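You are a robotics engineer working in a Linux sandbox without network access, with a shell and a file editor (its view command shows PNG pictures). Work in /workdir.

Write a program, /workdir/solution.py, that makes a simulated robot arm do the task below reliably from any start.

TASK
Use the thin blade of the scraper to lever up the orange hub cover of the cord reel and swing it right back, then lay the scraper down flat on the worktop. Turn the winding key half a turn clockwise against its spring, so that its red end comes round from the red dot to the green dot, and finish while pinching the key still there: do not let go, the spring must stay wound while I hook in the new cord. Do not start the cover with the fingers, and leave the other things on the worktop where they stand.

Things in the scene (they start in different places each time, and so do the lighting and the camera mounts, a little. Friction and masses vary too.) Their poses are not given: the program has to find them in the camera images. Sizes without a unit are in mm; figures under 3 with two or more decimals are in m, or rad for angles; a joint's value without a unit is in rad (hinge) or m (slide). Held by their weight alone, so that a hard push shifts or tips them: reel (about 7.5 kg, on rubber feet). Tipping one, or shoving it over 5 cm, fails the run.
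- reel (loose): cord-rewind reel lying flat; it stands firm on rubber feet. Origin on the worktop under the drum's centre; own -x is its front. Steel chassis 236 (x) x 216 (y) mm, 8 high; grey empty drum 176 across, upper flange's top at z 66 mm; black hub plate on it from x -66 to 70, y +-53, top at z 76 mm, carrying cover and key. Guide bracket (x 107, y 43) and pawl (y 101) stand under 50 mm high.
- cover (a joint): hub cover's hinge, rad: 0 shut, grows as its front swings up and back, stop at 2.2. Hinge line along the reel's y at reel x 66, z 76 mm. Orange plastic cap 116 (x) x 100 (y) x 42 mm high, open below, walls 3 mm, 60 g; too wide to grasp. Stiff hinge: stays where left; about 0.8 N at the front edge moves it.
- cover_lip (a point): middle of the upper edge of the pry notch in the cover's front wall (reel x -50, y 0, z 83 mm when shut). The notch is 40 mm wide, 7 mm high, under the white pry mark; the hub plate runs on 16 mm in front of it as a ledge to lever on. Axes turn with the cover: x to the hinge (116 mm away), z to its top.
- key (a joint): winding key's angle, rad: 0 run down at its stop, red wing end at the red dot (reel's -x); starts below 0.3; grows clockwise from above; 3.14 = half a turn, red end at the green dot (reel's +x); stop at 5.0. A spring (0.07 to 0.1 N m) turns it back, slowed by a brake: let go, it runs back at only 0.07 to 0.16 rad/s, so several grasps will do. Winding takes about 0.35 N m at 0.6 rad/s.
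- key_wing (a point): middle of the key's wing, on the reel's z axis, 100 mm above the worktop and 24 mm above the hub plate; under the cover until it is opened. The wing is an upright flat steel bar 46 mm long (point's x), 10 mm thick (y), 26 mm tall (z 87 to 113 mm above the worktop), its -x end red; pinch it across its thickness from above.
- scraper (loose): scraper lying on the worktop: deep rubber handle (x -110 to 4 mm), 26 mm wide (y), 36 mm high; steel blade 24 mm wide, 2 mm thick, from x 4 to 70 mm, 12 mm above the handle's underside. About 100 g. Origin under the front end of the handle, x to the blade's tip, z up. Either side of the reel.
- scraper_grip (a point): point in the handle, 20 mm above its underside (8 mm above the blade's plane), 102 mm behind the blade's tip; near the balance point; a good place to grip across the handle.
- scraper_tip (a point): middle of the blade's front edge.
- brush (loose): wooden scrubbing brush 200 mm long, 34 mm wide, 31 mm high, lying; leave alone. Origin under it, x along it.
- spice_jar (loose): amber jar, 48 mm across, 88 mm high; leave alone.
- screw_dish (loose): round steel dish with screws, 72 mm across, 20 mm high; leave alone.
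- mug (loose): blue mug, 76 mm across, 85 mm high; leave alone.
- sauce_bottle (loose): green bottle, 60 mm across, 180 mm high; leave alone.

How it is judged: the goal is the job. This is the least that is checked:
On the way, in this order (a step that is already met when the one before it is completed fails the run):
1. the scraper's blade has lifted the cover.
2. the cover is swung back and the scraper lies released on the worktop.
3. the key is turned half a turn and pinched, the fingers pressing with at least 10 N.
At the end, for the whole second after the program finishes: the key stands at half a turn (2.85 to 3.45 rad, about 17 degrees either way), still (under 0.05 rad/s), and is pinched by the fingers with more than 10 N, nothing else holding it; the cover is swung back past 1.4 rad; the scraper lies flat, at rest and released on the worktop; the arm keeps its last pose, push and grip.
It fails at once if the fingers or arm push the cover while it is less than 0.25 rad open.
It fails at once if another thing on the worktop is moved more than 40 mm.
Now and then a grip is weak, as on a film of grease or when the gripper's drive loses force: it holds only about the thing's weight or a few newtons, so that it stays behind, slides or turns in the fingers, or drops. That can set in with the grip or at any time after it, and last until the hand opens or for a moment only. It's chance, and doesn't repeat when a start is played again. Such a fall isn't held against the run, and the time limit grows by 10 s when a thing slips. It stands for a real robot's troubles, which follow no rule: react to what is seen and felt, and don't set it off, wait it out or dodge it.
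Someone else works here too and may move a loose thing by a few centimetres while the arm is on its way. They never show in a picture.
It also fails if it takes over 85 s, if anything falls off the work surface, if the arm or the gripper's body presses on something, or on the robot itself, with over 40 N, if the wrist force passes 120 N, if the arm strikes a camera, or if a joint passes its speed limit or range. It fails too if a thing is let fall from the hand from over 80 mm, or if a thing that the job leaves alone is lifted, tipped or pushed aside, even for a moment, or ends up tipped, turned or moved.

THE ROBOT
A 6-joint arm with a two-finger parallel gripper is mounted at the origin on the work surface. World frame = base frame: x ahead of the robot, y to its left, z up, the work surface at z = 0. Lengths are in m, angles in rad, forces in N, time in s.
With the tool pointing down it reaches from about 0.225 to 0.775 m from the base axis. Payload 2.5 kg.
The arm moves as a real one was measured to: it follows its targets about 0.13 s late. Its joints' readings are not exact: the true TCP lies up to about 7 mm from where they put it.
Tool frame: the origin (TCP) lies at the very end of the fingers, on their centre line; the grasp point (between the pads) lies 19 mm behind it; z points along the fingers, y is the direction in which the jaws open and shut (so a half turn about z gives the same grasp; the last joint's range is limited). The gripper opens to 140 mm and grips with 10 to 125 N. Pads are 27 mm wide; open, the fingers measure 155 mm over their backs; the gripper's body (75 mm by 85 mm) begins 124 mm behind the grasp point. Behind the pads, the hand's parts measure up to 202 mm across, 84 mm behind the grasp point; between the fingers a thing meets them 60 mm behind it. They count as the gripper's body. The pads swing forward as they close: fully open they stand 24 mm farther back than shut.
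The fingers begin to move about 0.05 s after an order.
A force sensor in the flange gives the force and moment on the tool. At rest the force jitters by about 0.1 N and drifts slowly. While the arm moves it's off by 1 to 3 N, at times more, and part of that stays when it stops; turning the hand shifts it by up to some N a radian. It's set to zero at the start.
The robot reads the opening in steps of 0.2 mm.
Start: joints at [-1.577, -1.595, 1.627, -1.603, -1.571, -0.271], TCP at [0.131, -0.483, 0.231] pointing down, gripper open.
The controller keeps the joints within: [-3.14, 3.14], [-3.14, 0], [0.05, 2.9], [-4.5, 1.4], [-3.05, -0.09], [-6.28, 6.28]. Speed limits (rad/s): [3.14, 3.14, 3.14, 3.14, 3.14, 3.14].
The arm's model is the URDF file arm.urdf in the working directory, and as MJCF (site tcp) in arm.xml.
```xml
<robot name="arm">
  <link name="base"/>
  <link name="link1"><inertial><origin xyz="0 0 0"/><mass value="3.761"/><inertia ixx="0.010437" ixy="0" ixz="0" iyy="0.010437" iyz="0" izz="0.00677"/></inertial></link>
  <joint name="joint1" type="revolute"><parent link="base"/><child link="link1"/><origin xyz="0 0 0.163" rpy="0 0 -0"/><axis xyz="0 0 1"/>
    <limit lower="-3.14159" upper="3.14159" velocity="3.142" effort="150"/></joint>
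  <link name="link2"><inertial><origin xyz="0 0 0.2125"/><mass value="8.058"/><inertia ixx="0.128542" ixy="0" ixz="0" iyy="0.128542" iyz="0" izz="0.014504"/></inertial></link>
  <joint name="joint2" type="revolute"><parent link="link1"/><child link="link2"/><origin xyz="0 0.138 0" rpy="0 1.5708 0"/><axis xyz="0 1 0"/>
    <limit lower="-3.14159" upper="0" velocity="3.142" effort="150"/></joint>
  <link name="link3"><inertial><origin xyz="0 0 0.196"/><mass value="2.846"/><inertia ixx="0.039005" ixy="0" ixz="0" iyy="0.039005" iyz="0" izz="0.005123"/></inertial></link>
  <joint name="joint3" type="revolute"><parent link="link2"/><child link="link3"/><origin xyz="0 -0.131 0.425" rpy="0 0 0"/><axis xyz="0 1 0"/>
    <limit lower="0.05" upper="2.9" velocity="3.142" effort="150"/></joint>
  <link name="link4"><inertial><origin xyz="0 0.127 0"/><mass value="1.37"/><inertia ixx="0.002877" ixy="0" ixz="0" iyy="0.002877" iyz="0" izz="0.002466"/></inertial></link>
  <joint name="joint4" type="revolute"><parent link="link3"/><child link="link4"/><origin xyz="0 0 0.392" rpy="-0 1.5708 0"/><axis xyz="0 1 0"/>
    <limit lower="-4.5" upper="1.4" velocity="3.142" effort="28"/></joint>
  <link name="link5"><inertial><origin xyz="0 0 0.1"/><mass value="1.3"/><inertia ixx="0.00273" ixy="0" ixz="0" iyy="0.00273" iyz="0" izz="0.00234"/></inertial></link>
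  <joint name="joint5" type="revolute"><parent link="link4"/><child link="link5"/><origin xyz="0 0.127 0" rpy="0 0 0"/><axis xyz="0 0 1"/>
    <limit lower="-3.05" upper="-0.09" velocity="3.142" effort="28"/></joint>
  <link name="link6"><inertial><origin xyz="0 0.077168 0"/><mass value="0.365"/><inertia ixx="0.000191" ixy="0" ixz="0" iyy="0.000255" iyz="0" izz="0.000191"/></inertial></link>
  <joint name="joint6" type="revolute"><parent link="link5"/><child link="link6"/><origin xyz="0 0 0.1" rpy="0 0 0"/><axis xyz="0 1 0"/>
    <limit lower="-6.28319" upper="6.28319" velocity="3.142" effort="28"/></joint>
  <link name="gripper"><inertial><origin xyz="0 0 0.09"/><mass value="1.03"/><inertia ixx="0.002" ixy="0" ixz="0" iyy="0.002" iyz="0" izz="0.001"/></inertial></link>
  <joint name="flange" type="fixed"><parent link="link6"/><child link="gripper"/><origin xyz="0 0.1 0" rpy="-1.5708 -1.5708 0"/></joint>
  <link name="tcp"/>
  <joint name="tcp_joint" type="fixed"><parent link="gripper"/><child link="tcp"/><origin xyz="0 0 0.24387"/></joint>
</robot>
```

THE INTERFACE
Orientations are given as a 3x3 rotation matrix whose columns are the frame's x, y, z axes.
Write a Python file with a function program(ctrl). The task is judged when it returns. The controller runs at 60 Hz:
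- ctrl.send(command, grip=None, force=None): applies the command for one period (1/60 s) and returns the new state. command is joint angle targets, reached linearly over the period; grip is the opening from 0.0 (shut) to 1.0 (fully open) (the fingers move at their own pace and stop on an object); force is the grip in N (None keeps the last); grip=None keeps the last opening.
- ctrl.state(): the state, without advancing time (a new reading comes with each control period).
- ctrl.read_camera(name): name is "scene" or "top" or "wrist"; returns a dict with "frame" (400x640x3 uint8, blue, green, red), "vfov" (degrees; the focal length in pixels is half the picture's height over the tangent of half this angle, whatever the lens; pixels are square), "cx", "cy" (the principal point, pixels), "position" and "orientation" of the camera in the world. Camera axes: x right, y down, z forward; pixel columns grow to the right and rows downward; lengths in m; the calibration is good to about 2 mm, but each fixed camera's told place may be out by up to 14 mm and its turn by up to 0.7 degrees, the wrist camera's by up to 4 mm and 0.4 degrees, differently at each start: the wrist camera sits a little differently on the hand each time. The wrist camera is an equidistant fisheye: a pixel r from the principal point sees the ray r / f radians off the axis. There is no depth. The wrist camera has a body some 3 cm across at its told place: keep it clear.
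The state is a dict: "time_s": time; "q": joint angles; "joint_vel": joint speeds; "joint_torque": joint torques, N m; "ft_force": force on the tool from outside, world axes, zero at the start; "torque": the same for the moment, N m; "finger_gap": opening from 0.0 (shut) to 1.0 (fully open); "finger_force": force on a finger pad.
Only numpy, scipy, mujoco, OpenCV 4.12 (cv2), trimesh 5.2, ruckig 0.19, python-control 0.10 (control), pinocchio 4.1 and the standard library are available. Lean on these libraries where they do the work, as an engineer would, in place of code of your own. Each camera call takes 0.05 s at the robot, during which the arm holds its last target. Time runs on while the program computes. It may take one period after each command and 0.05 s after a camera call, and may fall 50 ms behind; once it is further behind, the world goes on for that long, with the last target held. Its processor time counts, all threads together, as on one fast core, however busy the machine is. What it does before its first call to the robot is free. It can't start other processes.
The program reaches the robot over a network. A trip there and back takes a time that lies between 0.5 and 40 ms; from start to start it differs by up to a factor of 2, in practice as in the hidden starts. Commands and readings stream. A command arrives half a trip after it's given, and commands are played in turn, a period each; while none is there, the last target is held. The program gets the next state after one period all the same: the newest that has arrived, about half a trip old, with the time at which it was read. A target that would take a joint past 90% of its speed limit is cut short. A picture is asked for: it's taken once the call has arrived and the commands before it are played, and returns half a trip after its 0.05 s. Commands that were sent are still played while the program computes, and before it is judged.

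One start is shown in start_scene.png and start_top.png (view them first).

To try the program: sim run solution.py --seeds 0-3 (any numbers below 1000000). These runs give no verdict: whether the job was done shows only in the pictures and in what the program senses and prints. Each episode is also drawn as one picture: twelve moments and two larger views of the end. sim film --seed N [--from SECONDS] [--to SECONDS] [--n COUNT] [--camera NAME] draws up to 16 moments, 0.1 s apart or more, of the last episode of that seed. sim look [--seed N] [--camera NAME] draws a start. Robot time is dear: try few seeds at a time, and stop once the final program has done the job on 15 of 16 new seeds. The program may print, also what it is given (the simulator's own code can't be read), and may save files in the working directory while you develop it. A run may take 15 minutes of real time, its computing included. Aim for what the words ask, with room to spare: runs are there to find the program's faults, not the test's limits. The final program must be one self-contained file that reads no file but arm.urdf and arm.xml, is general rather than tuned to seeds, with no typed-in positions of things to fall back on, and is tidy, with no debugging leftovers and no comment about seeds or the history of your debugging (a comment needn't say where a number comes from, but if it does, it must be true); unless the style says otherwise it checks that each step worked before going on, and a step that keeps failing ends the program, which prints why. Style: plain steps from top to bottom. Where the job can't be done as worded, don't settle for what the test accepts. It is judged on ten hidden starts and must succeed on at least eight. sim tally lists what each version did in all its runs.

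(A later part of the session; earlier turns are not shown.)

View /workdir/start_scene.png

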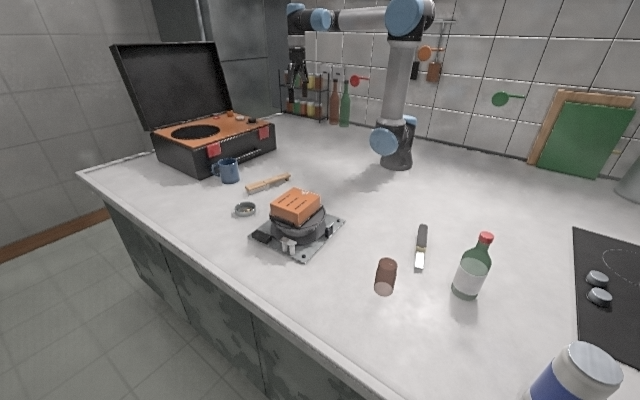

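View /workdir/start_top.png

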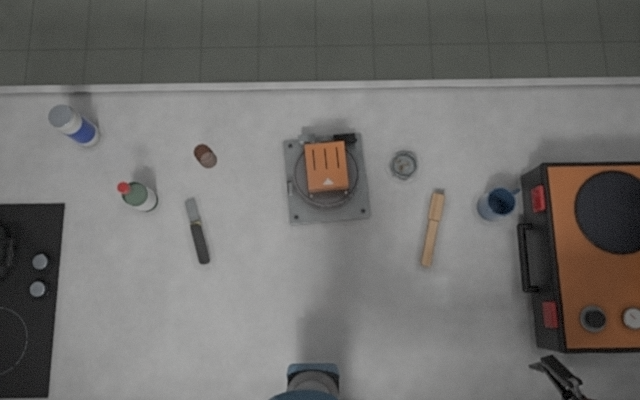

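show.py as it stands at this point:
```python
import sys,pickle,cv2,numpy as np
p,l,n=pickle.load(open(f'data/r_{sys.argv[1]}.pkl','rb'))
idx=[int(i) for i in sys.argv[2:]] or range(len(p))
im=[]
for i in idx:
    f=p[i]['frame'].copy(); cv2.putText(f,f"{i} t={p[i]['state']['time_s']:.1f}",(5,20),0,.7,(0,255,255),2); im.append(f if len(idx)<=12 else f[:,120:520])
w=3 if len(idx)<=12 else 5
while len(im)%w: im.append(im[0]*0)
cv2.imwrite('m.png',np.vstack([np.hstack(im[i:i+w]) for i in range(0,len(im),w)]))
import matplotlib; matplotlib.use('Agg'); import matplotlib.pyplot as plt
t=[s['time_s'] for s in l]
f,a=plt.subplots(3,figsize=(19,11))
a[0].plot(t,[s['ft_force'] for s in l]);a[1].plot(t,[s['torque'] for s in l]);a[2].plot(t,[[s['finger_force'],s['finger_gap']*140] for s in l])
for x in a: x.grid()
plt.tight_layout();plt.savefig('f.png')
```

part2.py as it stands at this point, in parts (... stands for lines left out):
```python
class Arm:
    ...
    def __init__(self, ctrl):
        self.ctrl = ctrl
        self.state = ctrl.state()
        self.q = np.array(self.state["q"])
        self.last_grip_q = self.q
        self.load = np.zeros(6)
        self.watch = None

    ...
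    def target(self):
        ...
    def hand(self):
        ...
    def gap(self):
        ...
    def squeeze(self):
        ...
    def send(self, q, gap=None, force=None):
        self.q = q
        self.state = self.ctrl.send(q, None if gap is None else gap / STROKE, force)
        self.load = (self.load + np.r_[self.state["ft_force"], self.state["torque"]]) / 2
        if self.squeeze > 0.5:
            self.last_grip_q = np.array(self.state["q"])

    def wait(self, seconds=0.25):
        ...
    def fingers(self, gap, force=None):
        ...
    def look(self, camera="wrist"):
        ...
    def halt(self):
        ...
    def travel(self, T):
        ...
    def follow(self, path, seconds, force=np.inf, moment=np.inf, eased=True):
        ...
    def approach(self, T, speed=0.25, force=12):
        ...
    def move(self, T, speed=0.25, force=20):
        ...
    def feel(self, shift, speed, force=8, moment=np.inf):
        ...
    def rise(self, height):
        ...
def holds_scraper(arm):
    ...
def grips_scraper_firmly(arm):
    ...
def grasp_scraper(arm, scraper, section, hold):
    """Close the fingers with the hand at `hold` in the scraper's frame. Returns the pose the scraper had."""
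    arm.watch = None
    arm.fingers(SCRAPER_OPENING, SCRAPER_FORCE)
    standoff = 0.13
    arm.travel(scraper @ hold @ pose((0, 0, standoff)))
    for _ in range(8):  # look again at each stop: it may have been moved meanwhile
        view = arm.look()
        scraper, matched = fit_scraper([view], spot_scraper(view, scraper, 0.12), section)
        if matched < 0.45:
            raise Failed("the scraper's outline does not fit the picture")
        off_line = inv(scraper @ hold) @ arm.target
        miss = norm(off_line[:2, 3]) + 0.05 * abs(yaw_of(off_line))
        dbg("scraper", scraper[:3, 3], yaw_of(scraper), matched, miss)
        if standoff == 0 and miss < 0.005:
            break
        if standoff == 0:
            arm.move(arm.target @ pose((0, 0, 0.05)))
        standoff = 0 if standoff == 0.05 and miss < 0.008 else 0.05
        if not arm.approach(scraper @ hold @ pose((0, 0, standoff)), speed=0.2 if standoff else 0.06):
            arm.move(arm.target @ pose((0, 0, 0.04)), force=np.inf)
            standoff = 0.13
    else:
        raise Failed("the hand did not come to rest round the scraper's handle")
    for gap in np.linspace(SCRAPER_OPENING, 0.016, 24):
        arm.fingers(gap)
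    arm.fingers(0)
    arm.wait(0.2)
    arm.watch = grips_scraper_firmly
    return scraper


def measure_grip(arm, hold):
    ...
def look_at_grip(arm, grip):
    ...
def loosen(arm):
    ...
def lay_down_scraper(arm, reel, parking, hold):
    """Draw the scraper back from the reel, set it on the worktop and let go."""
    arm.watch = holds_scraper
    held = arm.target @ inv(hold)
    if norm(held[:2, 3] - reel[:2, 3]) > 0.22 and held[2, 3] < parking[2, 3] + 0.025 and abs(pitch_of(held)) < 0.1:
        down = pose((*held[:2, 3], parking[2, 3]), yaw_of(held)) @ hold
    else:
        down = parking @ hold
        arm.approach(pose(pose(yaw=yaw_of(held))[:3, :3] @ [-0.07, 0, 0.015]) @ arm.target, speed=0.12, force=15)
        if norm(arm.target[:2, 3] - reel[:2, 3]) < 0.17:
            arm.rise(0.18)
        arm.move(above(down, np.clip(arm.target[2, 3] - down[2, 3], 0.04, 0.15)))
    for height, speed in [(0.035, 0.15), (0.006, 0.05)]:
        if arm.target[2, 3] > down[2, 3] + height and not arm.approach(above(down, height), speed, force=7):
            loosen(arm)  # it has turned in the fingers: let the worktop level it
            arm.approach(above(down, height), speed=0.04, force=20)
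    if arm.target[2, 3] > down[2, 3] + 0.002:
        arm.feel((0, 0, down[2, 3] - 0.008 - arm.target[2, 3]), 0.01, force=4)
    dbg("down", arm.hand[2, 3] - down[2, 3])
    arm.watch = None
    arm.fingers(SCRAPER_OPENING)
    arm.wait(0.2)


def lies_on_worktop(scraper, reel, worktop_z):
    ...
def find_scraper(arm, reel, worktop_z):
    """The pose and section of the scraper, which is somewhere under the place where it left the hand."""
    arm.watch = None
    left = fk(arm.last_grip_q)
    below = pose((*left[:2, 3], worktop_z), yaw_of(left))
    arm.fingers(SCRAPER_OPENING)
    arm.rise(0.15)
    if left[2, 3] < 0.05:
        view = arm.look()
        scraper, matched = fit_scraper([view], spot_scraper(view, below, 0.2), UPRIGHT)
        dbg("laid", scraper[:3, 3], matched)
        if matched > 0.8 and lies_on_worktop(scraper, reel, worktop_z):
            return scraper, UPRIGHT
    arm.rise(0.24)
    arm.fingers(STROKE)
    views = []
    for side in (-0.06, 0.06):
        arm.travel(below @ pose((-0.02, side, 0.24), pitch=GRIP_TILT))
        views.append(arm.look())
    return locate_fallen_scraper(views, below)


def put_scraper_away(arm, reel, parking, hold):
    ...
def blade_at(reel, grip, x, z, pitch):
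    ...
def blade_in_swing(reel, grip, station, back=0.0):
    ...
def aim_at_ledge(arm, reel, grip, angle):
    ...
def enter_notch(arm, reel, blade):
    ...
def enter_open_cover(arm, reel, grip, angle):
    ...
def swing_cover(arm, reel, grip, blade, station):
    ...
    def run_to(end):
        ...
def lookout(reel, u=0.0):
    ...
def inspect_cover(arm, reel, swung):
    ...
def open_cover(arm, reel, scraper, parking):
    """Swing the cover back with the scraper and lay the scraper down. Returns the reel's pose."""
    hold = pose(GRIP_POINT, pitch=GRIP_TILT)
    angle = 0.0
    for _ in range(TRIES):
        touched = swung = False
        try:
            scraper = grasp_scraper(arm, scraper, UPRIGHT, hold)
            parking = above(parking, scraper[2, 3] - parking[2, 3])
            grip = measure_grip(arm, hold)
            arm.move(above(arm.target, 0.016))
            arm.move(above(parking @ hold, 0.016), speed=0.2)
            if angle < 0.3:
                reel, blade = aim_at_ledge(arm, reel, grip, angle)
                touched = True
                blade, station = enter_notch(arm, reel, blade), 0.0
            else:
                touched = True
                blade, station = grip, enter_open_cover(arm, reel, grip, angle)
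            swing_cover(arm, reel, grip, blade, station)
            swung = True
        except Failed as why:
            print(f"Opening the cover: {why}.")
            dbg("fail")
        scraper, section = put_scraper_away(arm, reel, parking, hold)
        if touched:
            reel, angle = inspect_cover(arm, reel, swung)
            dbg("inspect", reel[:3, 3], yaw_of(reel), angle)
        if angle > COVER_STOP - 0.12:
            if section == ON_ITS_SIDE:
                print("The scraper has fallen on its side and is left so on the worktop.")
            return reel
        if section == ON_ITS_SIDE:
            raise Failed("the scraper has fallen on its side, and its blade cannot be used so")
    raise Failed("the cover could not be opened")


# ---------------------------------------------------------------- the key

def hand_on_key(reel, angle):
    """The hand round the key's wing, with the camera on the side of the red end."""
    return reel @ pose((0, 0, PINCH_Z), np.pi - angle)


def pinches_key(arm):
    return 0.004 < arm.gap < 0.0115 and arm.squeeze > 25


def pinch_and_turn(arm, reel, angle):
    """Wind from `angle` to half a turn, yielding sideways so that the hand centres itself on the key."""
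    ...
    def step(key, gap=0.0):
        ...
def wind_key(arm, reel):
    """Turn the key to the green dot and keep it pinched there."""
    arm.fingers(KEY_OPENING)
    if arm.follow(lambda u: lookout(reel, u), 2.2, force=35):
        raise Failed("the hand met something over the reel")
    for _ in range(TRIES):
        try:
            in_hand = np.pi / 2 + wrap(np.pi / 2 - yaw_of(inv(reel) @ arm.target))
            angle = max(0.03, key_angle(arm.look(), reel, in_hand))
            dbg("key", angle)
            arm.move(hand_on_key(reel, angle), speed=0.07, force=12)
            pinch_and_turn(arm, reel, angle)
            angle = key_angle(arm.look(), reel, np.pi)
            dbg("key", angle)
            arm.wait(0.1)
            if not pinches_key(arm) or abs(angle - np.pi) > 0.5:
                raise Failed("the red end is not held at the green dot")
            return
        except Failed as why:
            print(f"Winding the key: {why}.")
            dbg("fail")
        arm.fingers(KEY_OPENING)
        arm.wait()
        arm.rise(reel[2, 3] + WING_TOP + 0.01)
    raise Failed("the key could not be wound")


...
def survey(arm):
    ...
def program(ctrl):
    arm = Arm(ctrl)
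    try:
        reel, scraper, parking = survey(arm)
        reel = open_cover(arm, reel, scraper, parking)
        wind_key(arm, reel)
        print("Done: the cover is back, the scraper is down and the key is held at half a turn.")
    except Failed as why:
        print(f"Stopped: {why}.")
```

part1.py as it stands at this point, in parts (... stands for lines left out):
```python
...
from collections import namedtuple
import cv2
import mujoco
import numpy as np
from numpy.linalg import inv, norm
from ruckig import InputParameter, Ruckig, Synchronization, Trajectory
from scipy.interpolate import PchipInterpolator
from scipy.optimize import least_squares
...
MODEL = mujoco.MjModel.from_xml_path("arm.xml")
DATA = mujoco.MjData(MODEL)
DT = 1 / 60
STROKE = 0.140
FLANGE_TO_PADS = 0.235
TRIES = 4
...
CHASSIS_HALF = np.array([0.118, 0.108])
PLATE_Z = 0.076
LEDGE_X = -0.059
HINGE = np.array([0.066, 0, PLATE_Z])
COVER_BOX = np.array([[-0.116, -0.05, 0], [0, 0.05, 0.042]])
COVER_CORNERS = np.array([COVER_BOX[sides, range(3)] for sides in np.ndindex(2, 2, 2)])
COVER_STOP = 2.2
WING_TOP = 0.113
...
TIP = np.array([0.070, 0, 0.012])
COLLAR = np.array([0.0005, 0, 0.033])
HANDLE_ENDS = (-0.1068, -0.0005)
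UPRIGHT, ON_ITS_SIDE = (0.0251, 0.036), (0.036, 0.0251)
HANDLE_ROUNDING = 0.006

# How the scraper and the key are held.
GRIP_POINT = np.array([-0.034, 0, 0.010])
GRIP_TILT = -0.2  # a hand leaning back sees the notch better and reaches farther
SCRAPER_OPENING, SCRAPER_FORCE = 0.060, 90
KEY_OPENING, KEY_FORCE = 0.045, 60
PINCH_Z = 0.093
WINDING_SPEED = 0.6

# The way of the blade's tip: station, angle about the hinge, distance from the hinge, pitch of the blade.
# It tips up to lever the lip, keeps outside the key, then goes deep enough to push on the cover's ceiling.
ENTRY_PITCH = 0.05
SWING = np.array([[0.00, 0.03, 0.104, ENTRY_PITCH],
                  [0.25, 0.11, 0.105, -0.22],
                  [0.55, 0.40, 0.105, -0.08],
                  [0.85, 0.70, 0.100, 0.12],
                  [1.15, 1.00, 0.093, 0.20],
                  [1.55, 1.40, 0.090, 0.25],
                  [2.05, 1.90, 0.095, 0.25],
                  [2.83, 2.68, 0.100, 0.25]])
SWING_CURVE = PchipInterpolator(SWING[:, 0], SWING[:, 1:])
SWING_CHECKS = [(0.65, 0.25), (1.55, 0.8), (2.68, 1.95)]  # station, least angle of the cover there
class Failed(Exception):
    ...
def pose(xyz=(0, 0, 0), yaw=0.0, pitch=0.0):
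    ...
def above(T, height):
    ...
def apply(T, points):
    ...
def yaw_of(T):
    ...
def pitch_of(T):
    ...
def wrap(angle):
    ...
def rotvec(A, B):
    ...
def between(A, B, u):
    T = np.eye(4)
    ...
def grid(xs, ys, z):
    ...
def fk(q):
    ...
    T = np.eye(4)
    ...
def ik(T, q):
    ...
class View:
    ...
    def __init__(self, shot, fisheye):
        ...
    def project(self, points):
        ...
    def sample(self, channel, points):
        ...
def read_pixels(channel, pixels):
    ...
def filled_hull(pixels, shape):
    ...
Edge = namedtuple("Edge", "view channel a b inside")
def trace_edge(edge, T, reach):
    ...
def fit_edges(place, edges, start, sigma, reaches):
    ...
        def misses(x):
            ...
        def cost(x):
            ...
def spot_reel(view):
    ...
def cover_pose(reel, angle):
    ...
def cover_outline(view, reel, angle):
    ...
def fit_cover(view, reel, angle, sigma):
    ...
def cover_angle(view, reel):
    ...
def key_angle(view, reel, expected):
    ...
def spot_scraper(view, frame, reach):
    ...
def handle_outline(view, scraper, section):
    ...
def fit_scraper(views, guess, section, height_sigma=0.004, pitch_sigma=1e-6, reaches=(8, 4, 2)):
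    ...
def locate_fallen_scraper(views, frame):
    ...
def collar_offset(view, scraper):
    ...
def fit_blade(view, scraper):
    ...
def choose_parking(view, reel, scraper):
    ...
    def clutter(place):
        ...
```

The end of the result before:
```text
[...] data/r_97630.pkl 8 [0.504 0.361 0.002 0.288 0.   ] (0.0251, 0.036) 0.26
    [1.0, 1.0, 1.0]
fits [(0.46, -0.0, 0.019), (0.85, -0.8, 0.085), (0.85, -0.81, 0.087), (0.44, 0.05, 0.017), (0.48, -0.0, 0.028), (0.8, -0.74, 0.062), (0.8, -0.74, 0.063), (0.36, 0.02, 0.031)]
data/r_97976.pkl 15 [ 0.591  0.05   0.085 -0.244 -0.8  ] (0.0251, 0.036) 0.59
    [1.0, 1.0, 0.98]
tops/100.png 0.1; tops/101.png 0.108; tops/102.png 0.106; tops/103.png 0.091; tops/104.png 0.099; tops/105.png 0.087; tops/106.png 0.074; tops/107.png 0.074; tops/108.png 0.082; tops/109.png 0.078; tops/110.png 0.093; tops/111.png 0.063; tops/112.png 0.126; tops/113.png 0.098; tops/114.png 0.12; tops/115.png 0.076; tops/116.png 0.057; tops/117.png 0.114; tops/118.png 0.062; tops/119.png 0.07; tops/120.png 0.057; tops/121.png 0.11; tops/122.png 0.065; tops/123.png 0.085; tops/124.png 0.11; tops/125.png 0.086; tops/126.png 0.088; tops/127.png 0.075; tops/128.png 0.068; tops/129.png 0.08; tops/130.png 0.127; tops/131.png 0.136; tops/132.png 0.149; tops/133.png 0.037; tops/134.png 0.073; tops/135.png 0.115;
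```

```bash
cd /workdir; python3 - <<'E'
s=open('part2.py').read()
def r(a,b):
    global s
    assert a in s,a
    s=s.replace(a,b)
r("        self.last_grip_q = self.q\n","        self.last_hold = self.hand  # where the hand last held something, or set out to\n")
r('self.last_grip_q = np.array(self.state["q"])','self.last_hold = self.hand')
r("left = fk(arm.last_grip_q)","left = arm.last_hold")
r("""    arm.watch = None
    arm.fingers(SCRAPER_OPENING, SCRAPER_FORCE)
""","""    arm.watch, arm.last_hold = None, scraper @ hold
    arm.fingers(SCRAPER_OPENING, SCRAPER_FORCE)
""")
r("""        arm.approach(pose(pose(yaw=yaw_of(held))[:3, :3] @ [-0.07, 0, 0.015]) @ arm.target, speed=0.12, force=15)
""","""        back = apply(pose(yaw=yaw_of(held)), (-0.07, 0, 0.015))
        arm.approach(pose(back) @ arm.target, speed=0.12, force=15)
""")
r("""    if norm(held[:2, 3] - reel[:2, 3]) > 0.22 and held[2, 3] < parking[2, 3] + 0.025 and abs(pitch_of(held)) < 0.1:
""","""    low_and_level = held[2, 3] < parking[2, 3] + 0.025 and abs(pitch_of(held)) < 0.1
    if low_and_level and norm(held[:2, 3] - reel[:2, 3]) > 0.22:
""")
r('''"""Draw the scraper back from the reel, set it on the worktop and let go."""''','''"""Set the scraper down and let go: on the spot if it is just over the worktop, else at the parking place."""''')
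r('''            if section == ON_ITS_SIDE:
                print("The scraper has fallen on its side and is left so on the worktop.")
''','''            lying = "flat" if section == UPRIGHT else "on its side, NOT flat, after a fall"
            print(f"The cover stands open at {angle:.2f} rad and the scraper lies {lying}.")
''')
r('''        print("Done: the cover is back, the scraper is down and the key is held at half a turn.")
''','''        print(f"The key is held at {key_in_hand(arm, reel):.2f} rad, pinched with {arm.squeeze:.0f} N.")
''')
r('''            in_hand = np.pi / 2 + wrap(np.pi / 2 - yaw_of(inv(reel) @ arm.target))
            angle = max(0.03, key_angle(arm.look(), reel, in_hand))
''','''            angle = max(0.03, key_angle(arm.look(), reel, key_in_hand(arm, reel)))  # never press it on its stop
''')
r('''def pinches_key(arm):''','''def key_in_hand(arm, reel):
    """The angle of a key whose wing lies along the pads."""
    return np.pi / 2 + wrap(np.pi / 2 - yaw_of(inv(reel) @ arm.hand))


def pinches_key(arm):''')
r("""            arm.move(above(arm.target, 0.016))
            arm.move(above(parking @ hold, 0.016), speed=0.2)
""","""            arm.move(above(arm.target, CARRY_HEIGHT))
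            arm.move(above(parking @ hold, CARRY_HEIGHT), speed=0.2)
""")
open('part2.py','w').write(s)
s=open('part1.py').read()
r("KEY_OPENING, KEY_FORCE","CARRY_HEIGHT = 0.016\nKEY_OPENING, KEY_FORCE")
open('part1.py','w').write(s)
E
cat part1.py part2.py | grep -v '^ *dbg(' > solution.py; grep -n dbg solution.py; awk 'length>120' solution.py; python3 -c "import solution"; wc -l solution.py; sim run solution.py --seeds 200-207
```

```text
838 solution.py
seed 200: ran (37.13 s, 0.07 s of it while the program computed)
  peaks (forces smoothed over 0.04 s; joint_speed as a share of its limit): {'wrist_N': 23.64, 'joint_speed': 0.66}
  printed:
    The cover stands open at 2.19 rad and the scraper lies flat.
    The key is held at 3.14 rad, pinched with 59 N.
seed 201: ran (37.28 s, 0.06 s of it while the program computed)
  peaks (forces smoothed over 0.04 s; joint_speed as a share of its limit): {'wrist_N': 22.43, 'joint_speed': 0.64}
  printed:
    The cover stands open at 2.17 rad and the scraper lies flat.
    The key is held at 3.14 rad, pinched with 59 N.
seed 202: ran (37.73 s, 0.07 s of it while the program computed)
  peaks (forces smoothed over 0.04 s; joint_speed as a share of its limit): {'wrist_N': 24.95, 'joint_speed': 0.64}
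  printed:
    The cover stands open at 2.18 rad and the scraper lies flat.
    The key is held at 3.14 rad, pinched with 59 N.
seed 203: ran (42.05 s, 0.07 s of it while the program computed)
  peaks (forces smoothed over 0.04 s; joint_speed as a share of its limit): {'wrist_N': 17.58, 'joint_speed': 0.66}; upsets: ['scraper was moved 23 mm at 1.1 s']
  printed:
    Opening the cover: the grip has given way.
    The cover stands open at 2.18 rad and the scraper lies flat.
    The key is held at 3.14 rad, pinched with 59 N.
seed 204: ran (37.21 s)
  peaks (forces smoothed over 0.04 s; joint_speed as a share of its limit): {'wrist_N': 20.16, 'joint_speed': 0.66}
  printed:
    The cover stands open at 2.18 rad and the scraper lies flat.
    The key is held at 3.14 rad, pinched with 59 N.
seed 205: ran (37.25 s, 0.06 s of it while the program computed)
  peaks (forces smoothed over 0.04 s; joint_speed as a share of its limit): {'wrist_N': 18.12, 'joint_speed': 0.66}; upsets: ['scraper was moved 21 mm at 1.0 s']
  printed:
    The cover stands open at 2.18 rad and the scraper lies flat.
    The key is held at 3.14 rad, pinched with 59 N.
seed 206: ran (38.13 s)
  peaks (forces smoothed over 0.04 s; joint_speed as a share of its limit): {'wrist_N': 27.5, 'joint_speed': 0.65}; upsets: ['scraper was moved 22 mm at 1.8 s']
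  printed:
    The cover stands open at 2.18 rad and the scraper lies flat.
    The key is held at 3.14 rad, pinched with 59 N.
seed 207: ran (38.95 s)
  peaks (forces smoothed over 0.04 s; joint_speed as a share of its limit): {'wrist_N': 25.1, 'joint_speed': 0.64}; upsets: ['scraper was moved 16 mm at 1.7 s']
  printed:
    The cover stands open at 2.18 rad and the scraper lies flat.
    The key is held at 3.14 rad, pinched with 59 N.
seed 200 drawn, picture: /workdir/pics/film_27_200.png
seed 201 drawn, picture: /workdir/pics/film_27_201.png
seed 202 drawn, picture: /workdir/pics/film_27_202.png
seed 203 drawn, picture: /workdir/pics/film_27_203.png
seed 204 drawn, picture: /workdir/pics/film_27_204.png
seed 205 drawn, picture: /workdir/pics/film_27_205.png
seed 206 drawn, picture: /workdir/pics/film_27_206.png
seed 207 drawn, picture: /workdir/pics/film_27_207.png
8 run
```

```bash
cd /workdir; python3 show.py 69056 0; cat > ends.py <<'E'
import sys,glob,cv2,numpy as np
im=[]
for s in range(int(sys.argv[1]),int(sys.argv[2])+1):
    f=cv2.imread(sorted(glob.glob(f'pics/film_*_{s}.png'))[-1]); h=f[675:]
    first=cv2.resize(f[:225,:300],(400,300)); last=cv2.resize(f[450:675,900:],(400,300))
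    x=np.hstack([cv2.resize(h[40:340,170:410],(240,300)),cv2.resize(h[40:400,600:],(500,300)),first[:,40:360]]); cv2.putText(x,str(s),(5,25),0,.9,(0,255,255),2); im.append(x)
cv2.imwrite('m.png',np.vstack([np.hstack(im[i:i+2]) for i in range(0,len(im),2)]))
E
python3 ends.py 200 207
```

View /workdir/f.png

View /workdir/m.png

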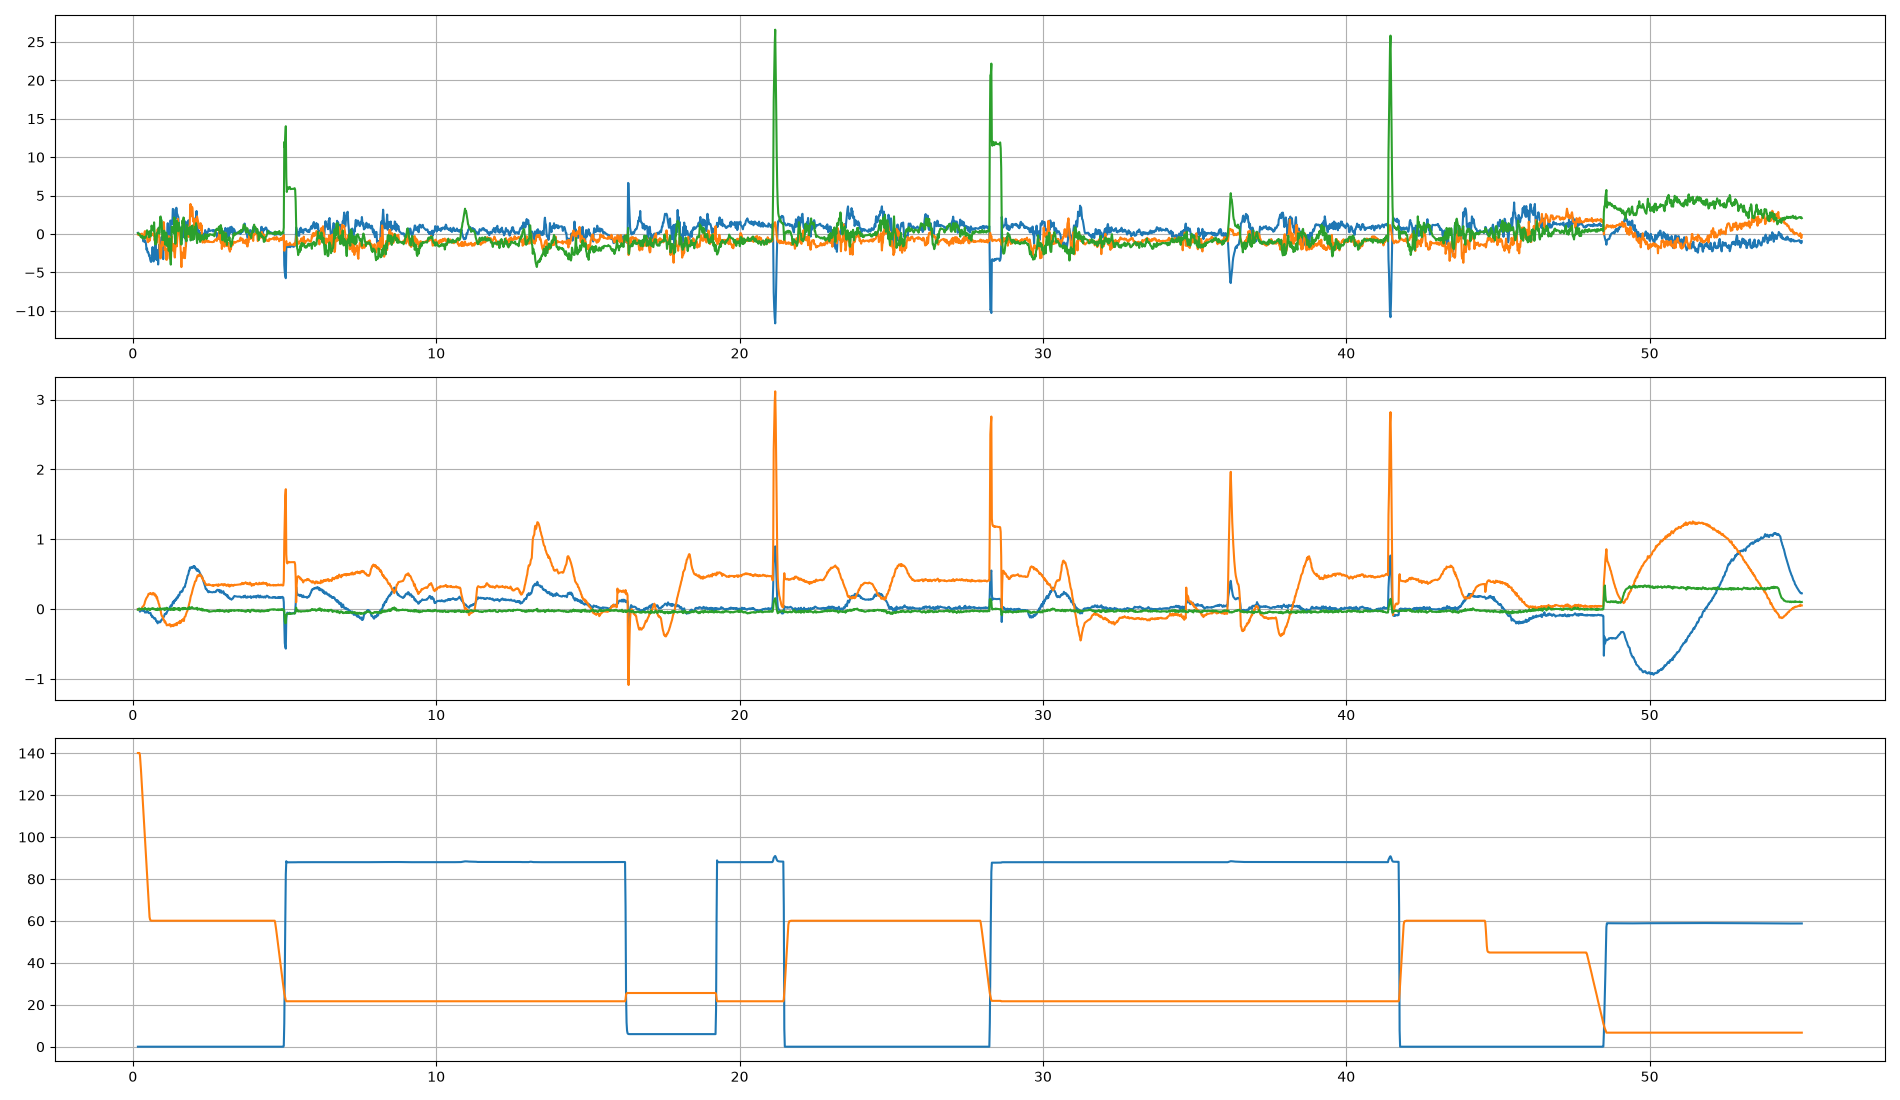

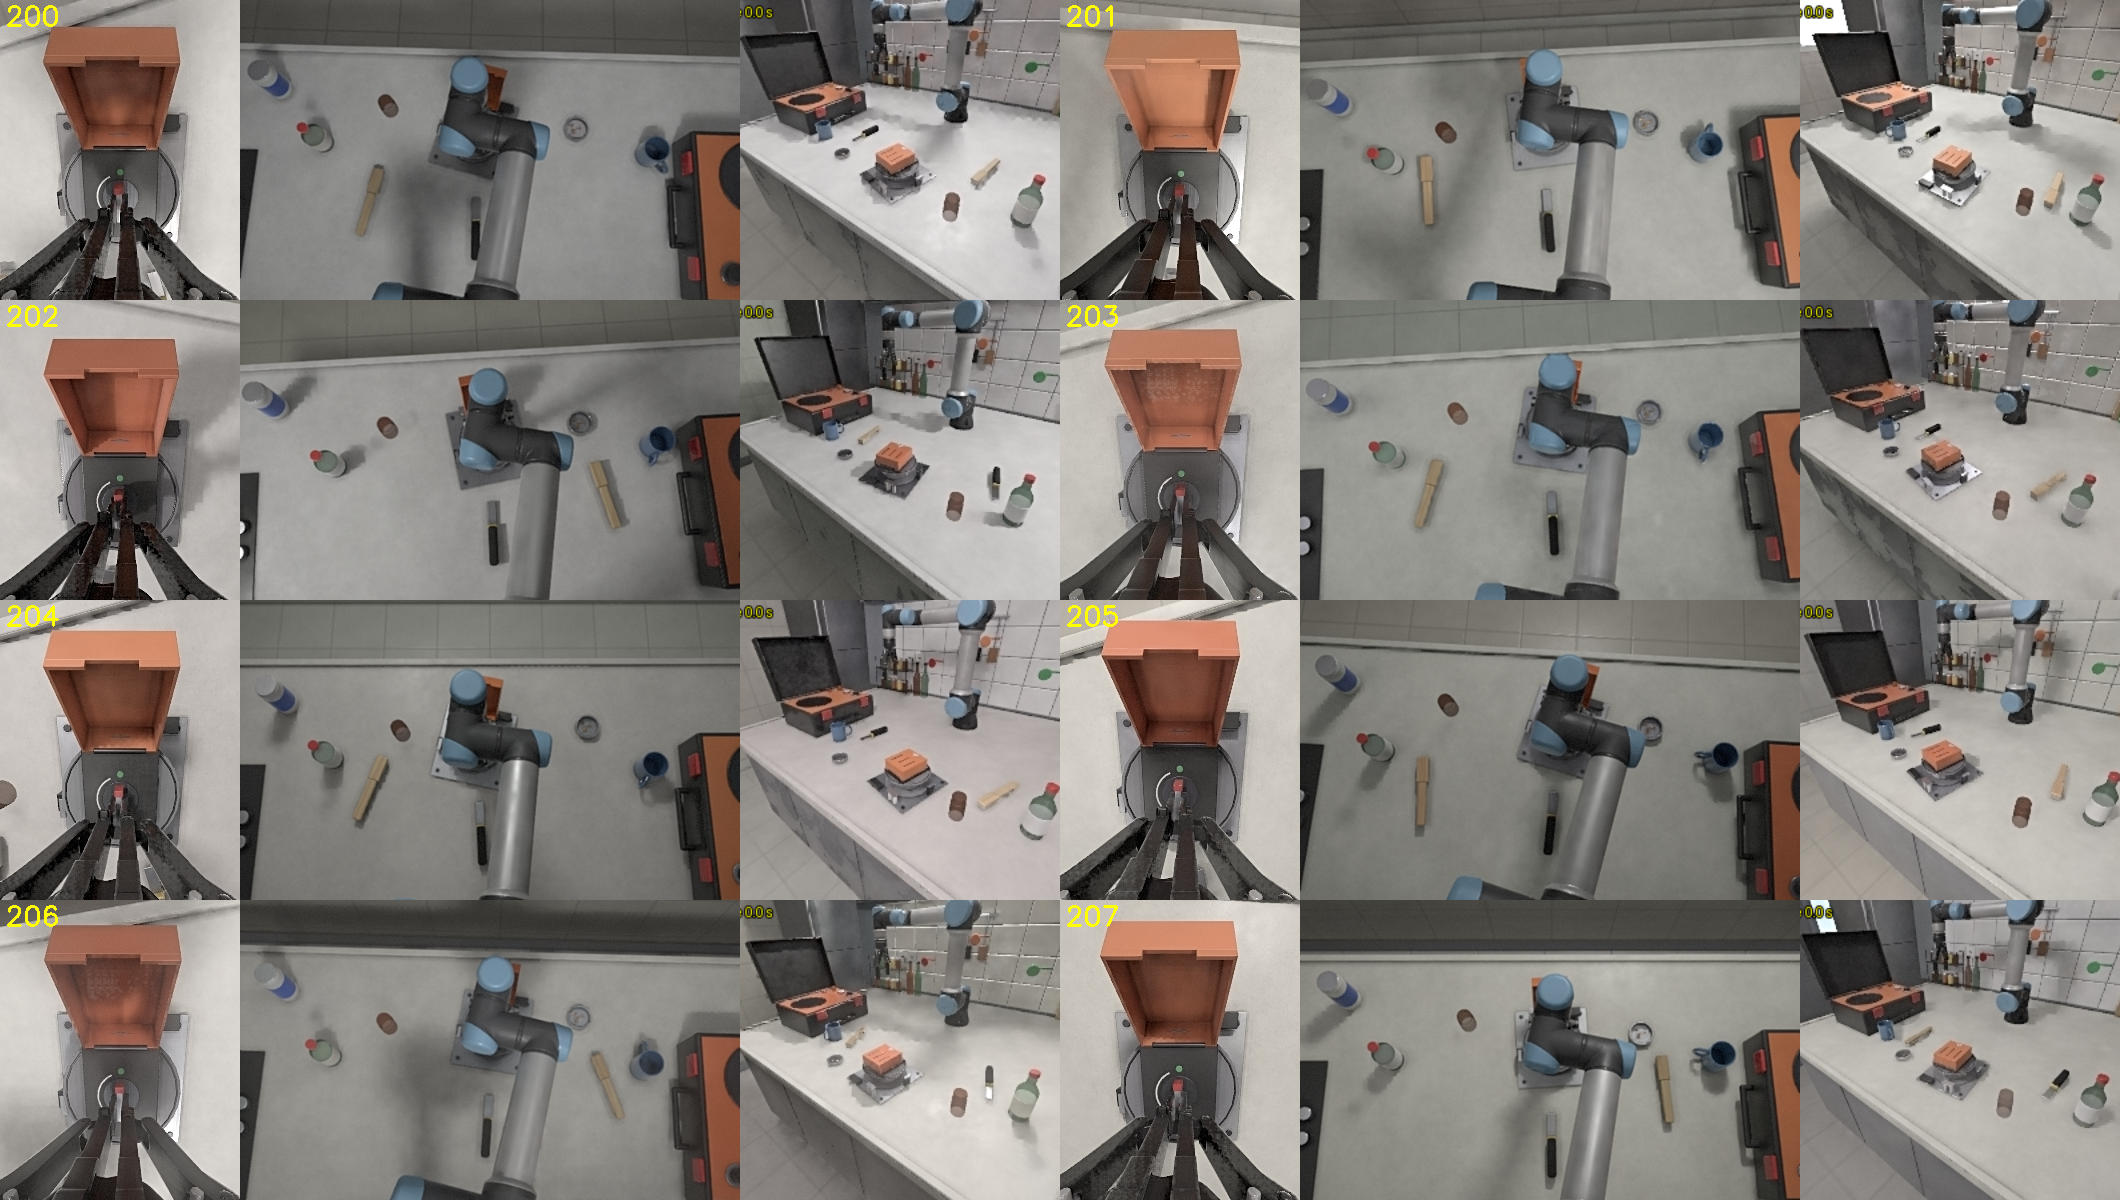

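```bash
cd /workdir; sim run solution.py --seeds 208-215 | grep -v drawn; python3 ends.py 208 215; sim tally | tail -30
```

View /workdir/m.png

```text
seed 208: ran (37.93 s, 0.05 s of it while the program computed)
  peaks (forces smoothed over 0.04 s; joint_speed as a share of its limit): {'wrist_N': 23.44, 'joint_speed': 0.65}
  printed:
    The cover stands open at 2.19 rad and the scraper lies flat.
    The key is held at 3.14 rad, pinched with 59 N.
seed 209: ran (37.85 s)
  peaks (forces smoothed over 0.04 s; joint_speed as a share of its limit): {'wrist_N': 28.43, 'joint_speed': 0.67}
  printed:
    The cover stands open at 2.17 rad and the scraper lies flat.
    The key is held at 3.14 rad, pinched with 59 N.
seed 210: ran (37.63 s)
  peaks (forces smoothed over 0.04 s; joint_speed as a share of its limit): {'wrist_N': 30.2, 'joint_speed': 0.64}; upsets: ['scraper was moved 23 mm at 1.7 s']
  printed:
    The cover stands open at 2.19 rad and the scraper lies flat.
    The key is held at 3.14 rad, pinched with 59 N.
seed 211: ran (36.89 s, 0.06 s of it while the program computed)
  peaks (forces smoothed over 0.04 s; joint_speed as a share of its limit): {'wrist_N': 24.29, 'joint_speed': 0.64}; upsets: ['scraper was moved 22 mm at 1.1 s']
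  printed:
    The cover stands open at 2.18 rad and the scraper lies flat.
    The key is held at 3.14 rad, pinched with 59 N.
seed 212: ran (37.75 s, 0.07 s of it while the program computed)
  peaks (forces smoothed over 0.04 s; joint_speed as a share of its limit): {'wrist_N': 24.39, 'joint_speed': 0.63}
  printed:
    The cover stands open at 2.18 rad and the scraper lies flat.
    The key is held at 3.14 rad, pinched with 59 N.
seed 213: ran (37.06 s)
  peaks (forces smoothed over 0.04 s; joint_speed as a share of its limit): {'wrist_N': 20.67, 'joint_speed': 0.65}
  printed:
    The cover stands open at 2.18 rad and the scraper lies flat.
    The key is held at 3.14 rad, pinched with 59 N.
seed 214: ran (38.09 s)
  peaks (forces smoothed over 0.04 s; joint_speed as a share of its limit): {'wrist_N': 21.5, 'joint_speed': 0.63}; upsets: ['scraper was moved 24 mm at 1.7 s']
  printed:
    The cover stands open at 2.18 rad and the scraper lies flat.
    The key is held at 3.14 rad, pinched with 59 N.
seed 215: ran (37.03 s)
  peaks (forces smoothed over 0.04 s; joint_speed as a share of its limit): {'wrist_N': 21.45, 'joint_speed': 0.63}; upsets: ['scraper was moved 25 mm at 1.0 s']
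  printed:
    The cover stands open at 2.18 rad and the scraper lies flat.
    The key is held at 3.14 rad, pinched with 59 N.
8 run
versions 1-3: 3 runs
version 4, dev.py: 1 runs, on seeds 0; peak wrist force 25 N, highest fall 0 mm, largest shift of a thing to be left alone 0 mm
version 5, dev.py: 6 runs, on seeds 1-6; peak wrist force 13 N, highest fall 0 mm, largest shift of a thing to be left alone 0 mm
version 6, dev.py: 1 runs, on seeds 7; peak wrist force 88 N, highest fall 10 mm, largest shift of a thing to be left alone 0 mm
version 7, dev.py: 1 runs, on seeds 8; peak wrist force 10 N, highest fall 12 mm, largest shift of a thing to be left alone 0 mm
version 8, dev.py: 1 runs, on seeds 9; peak wrist force 16 N, highest fall 0 mm, largest shift of a thing to be left alone 0 mm
version 9, dev.py: 1 runs, on seeds 10; peak wrist force 8 N, highest fall 0 mm, largest shift of a thing to be left alone 0 mm
version 10, dev.py: 1 runs, on seeds 9; peak wrist force 25 N, highest fall 9 mm, largest shift of a thing to be left alone 0 mm
version 11, dev.py: 1 runs, on seeds 11; peak wrist force 25 N, highest fall 17 mm, largest shift of a thing to be left alone 0 mm
version 12, dev.py: 1 runs, on seeds 12; peak wrist force 23 N, highest fall 0 mm, largest shift of a thing to be left alone 0 mm
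version 13, dev.py: 1 runs, on seeds 13; peak wrist force 85 N, highest fall 22 mm, largest shift of a thing to be left alone 0 mm
version 14, dev.py: 1 runs, on seeds 14; peak wrist force 26 N, highest fall 127 mm, largest shift of a thing to be left alone 0 mm
version 15, solution.py as it stands: 16 runs, on seeds 200-215; peak wrist force 30 N, highest fall 0 mm, largest shift of a thing to be left alone 0 mm
```

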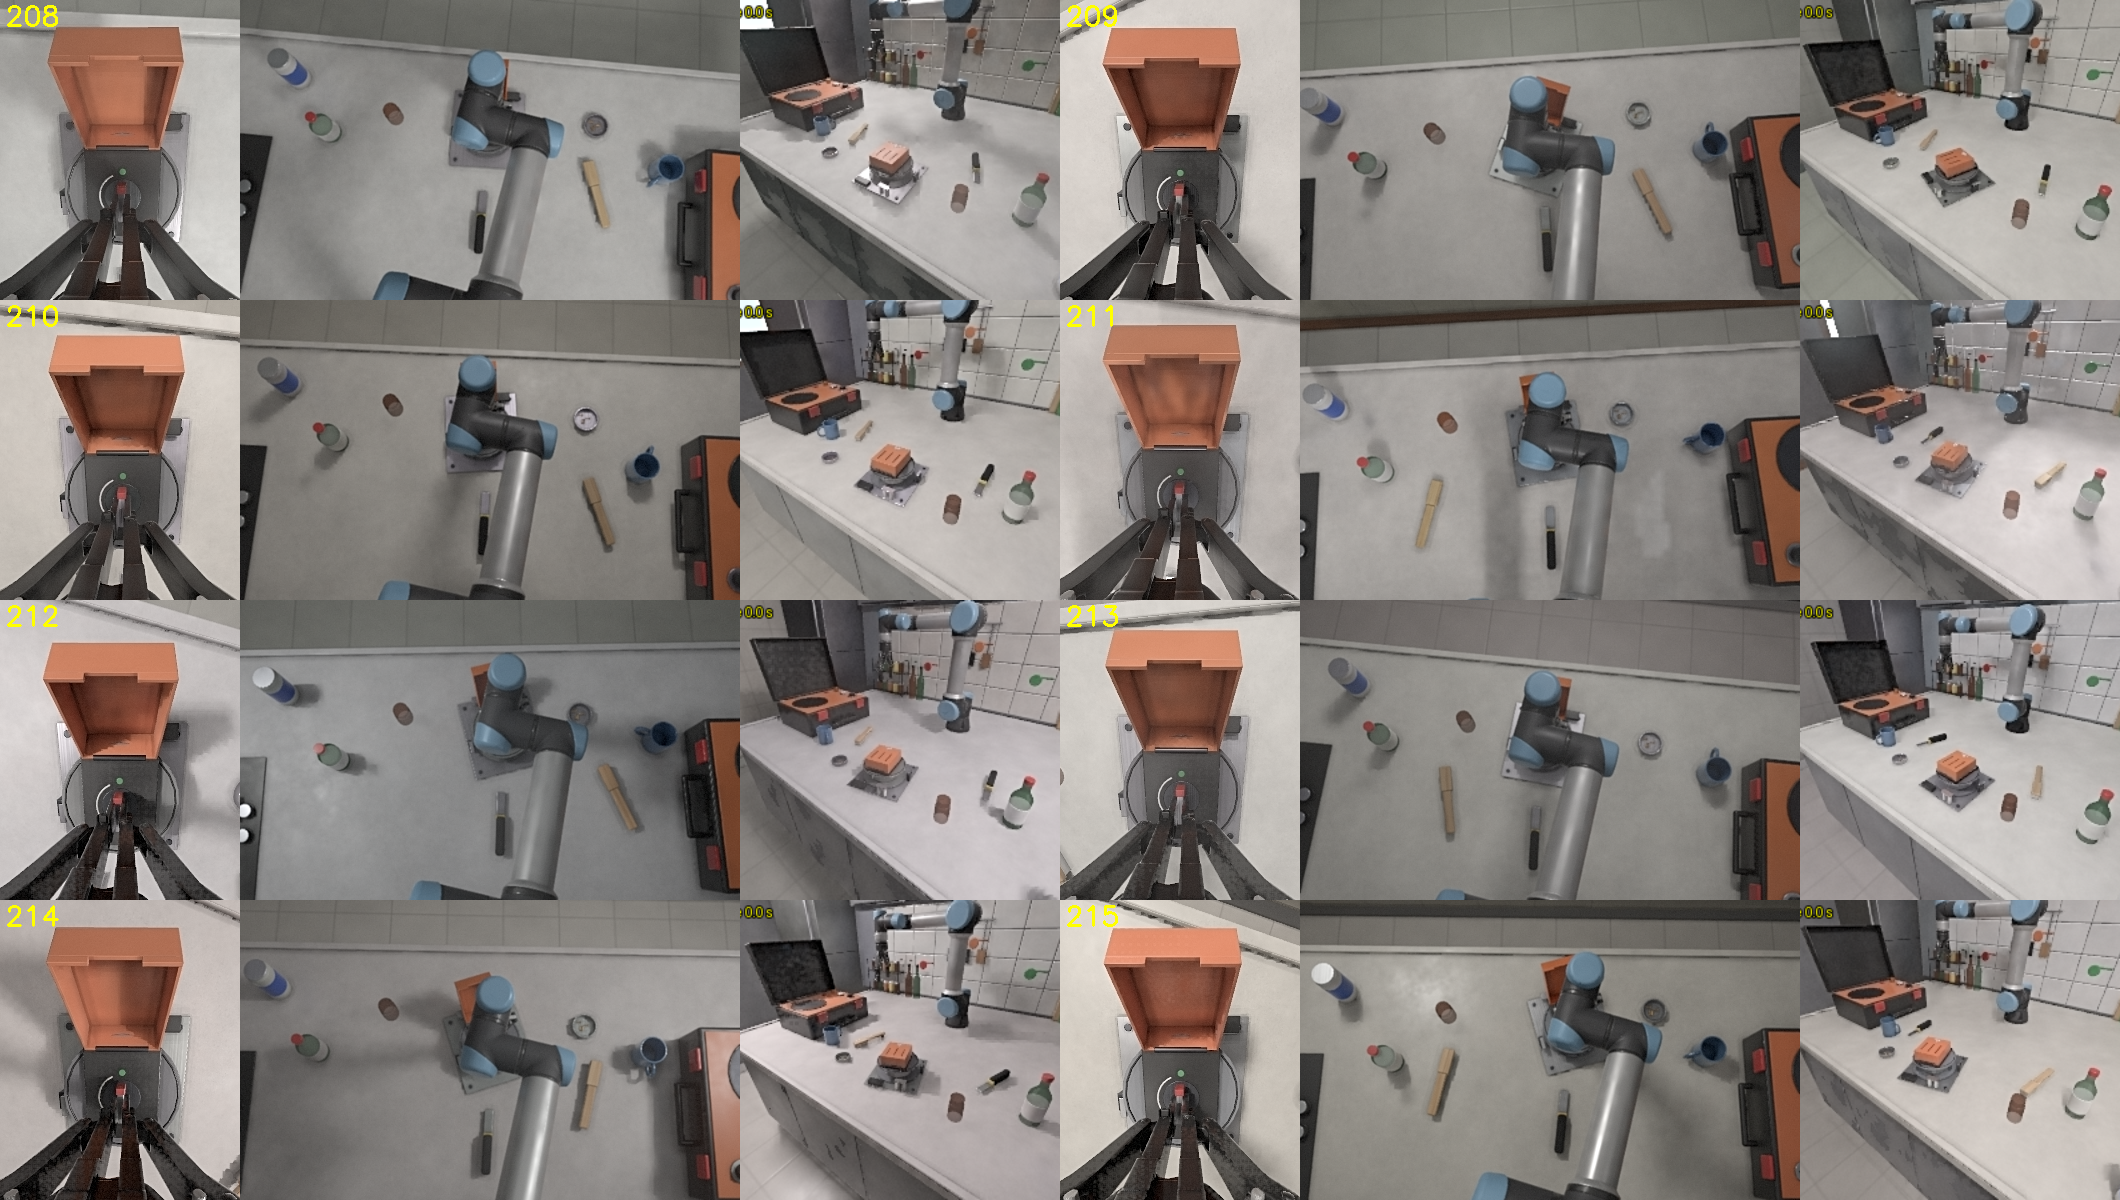

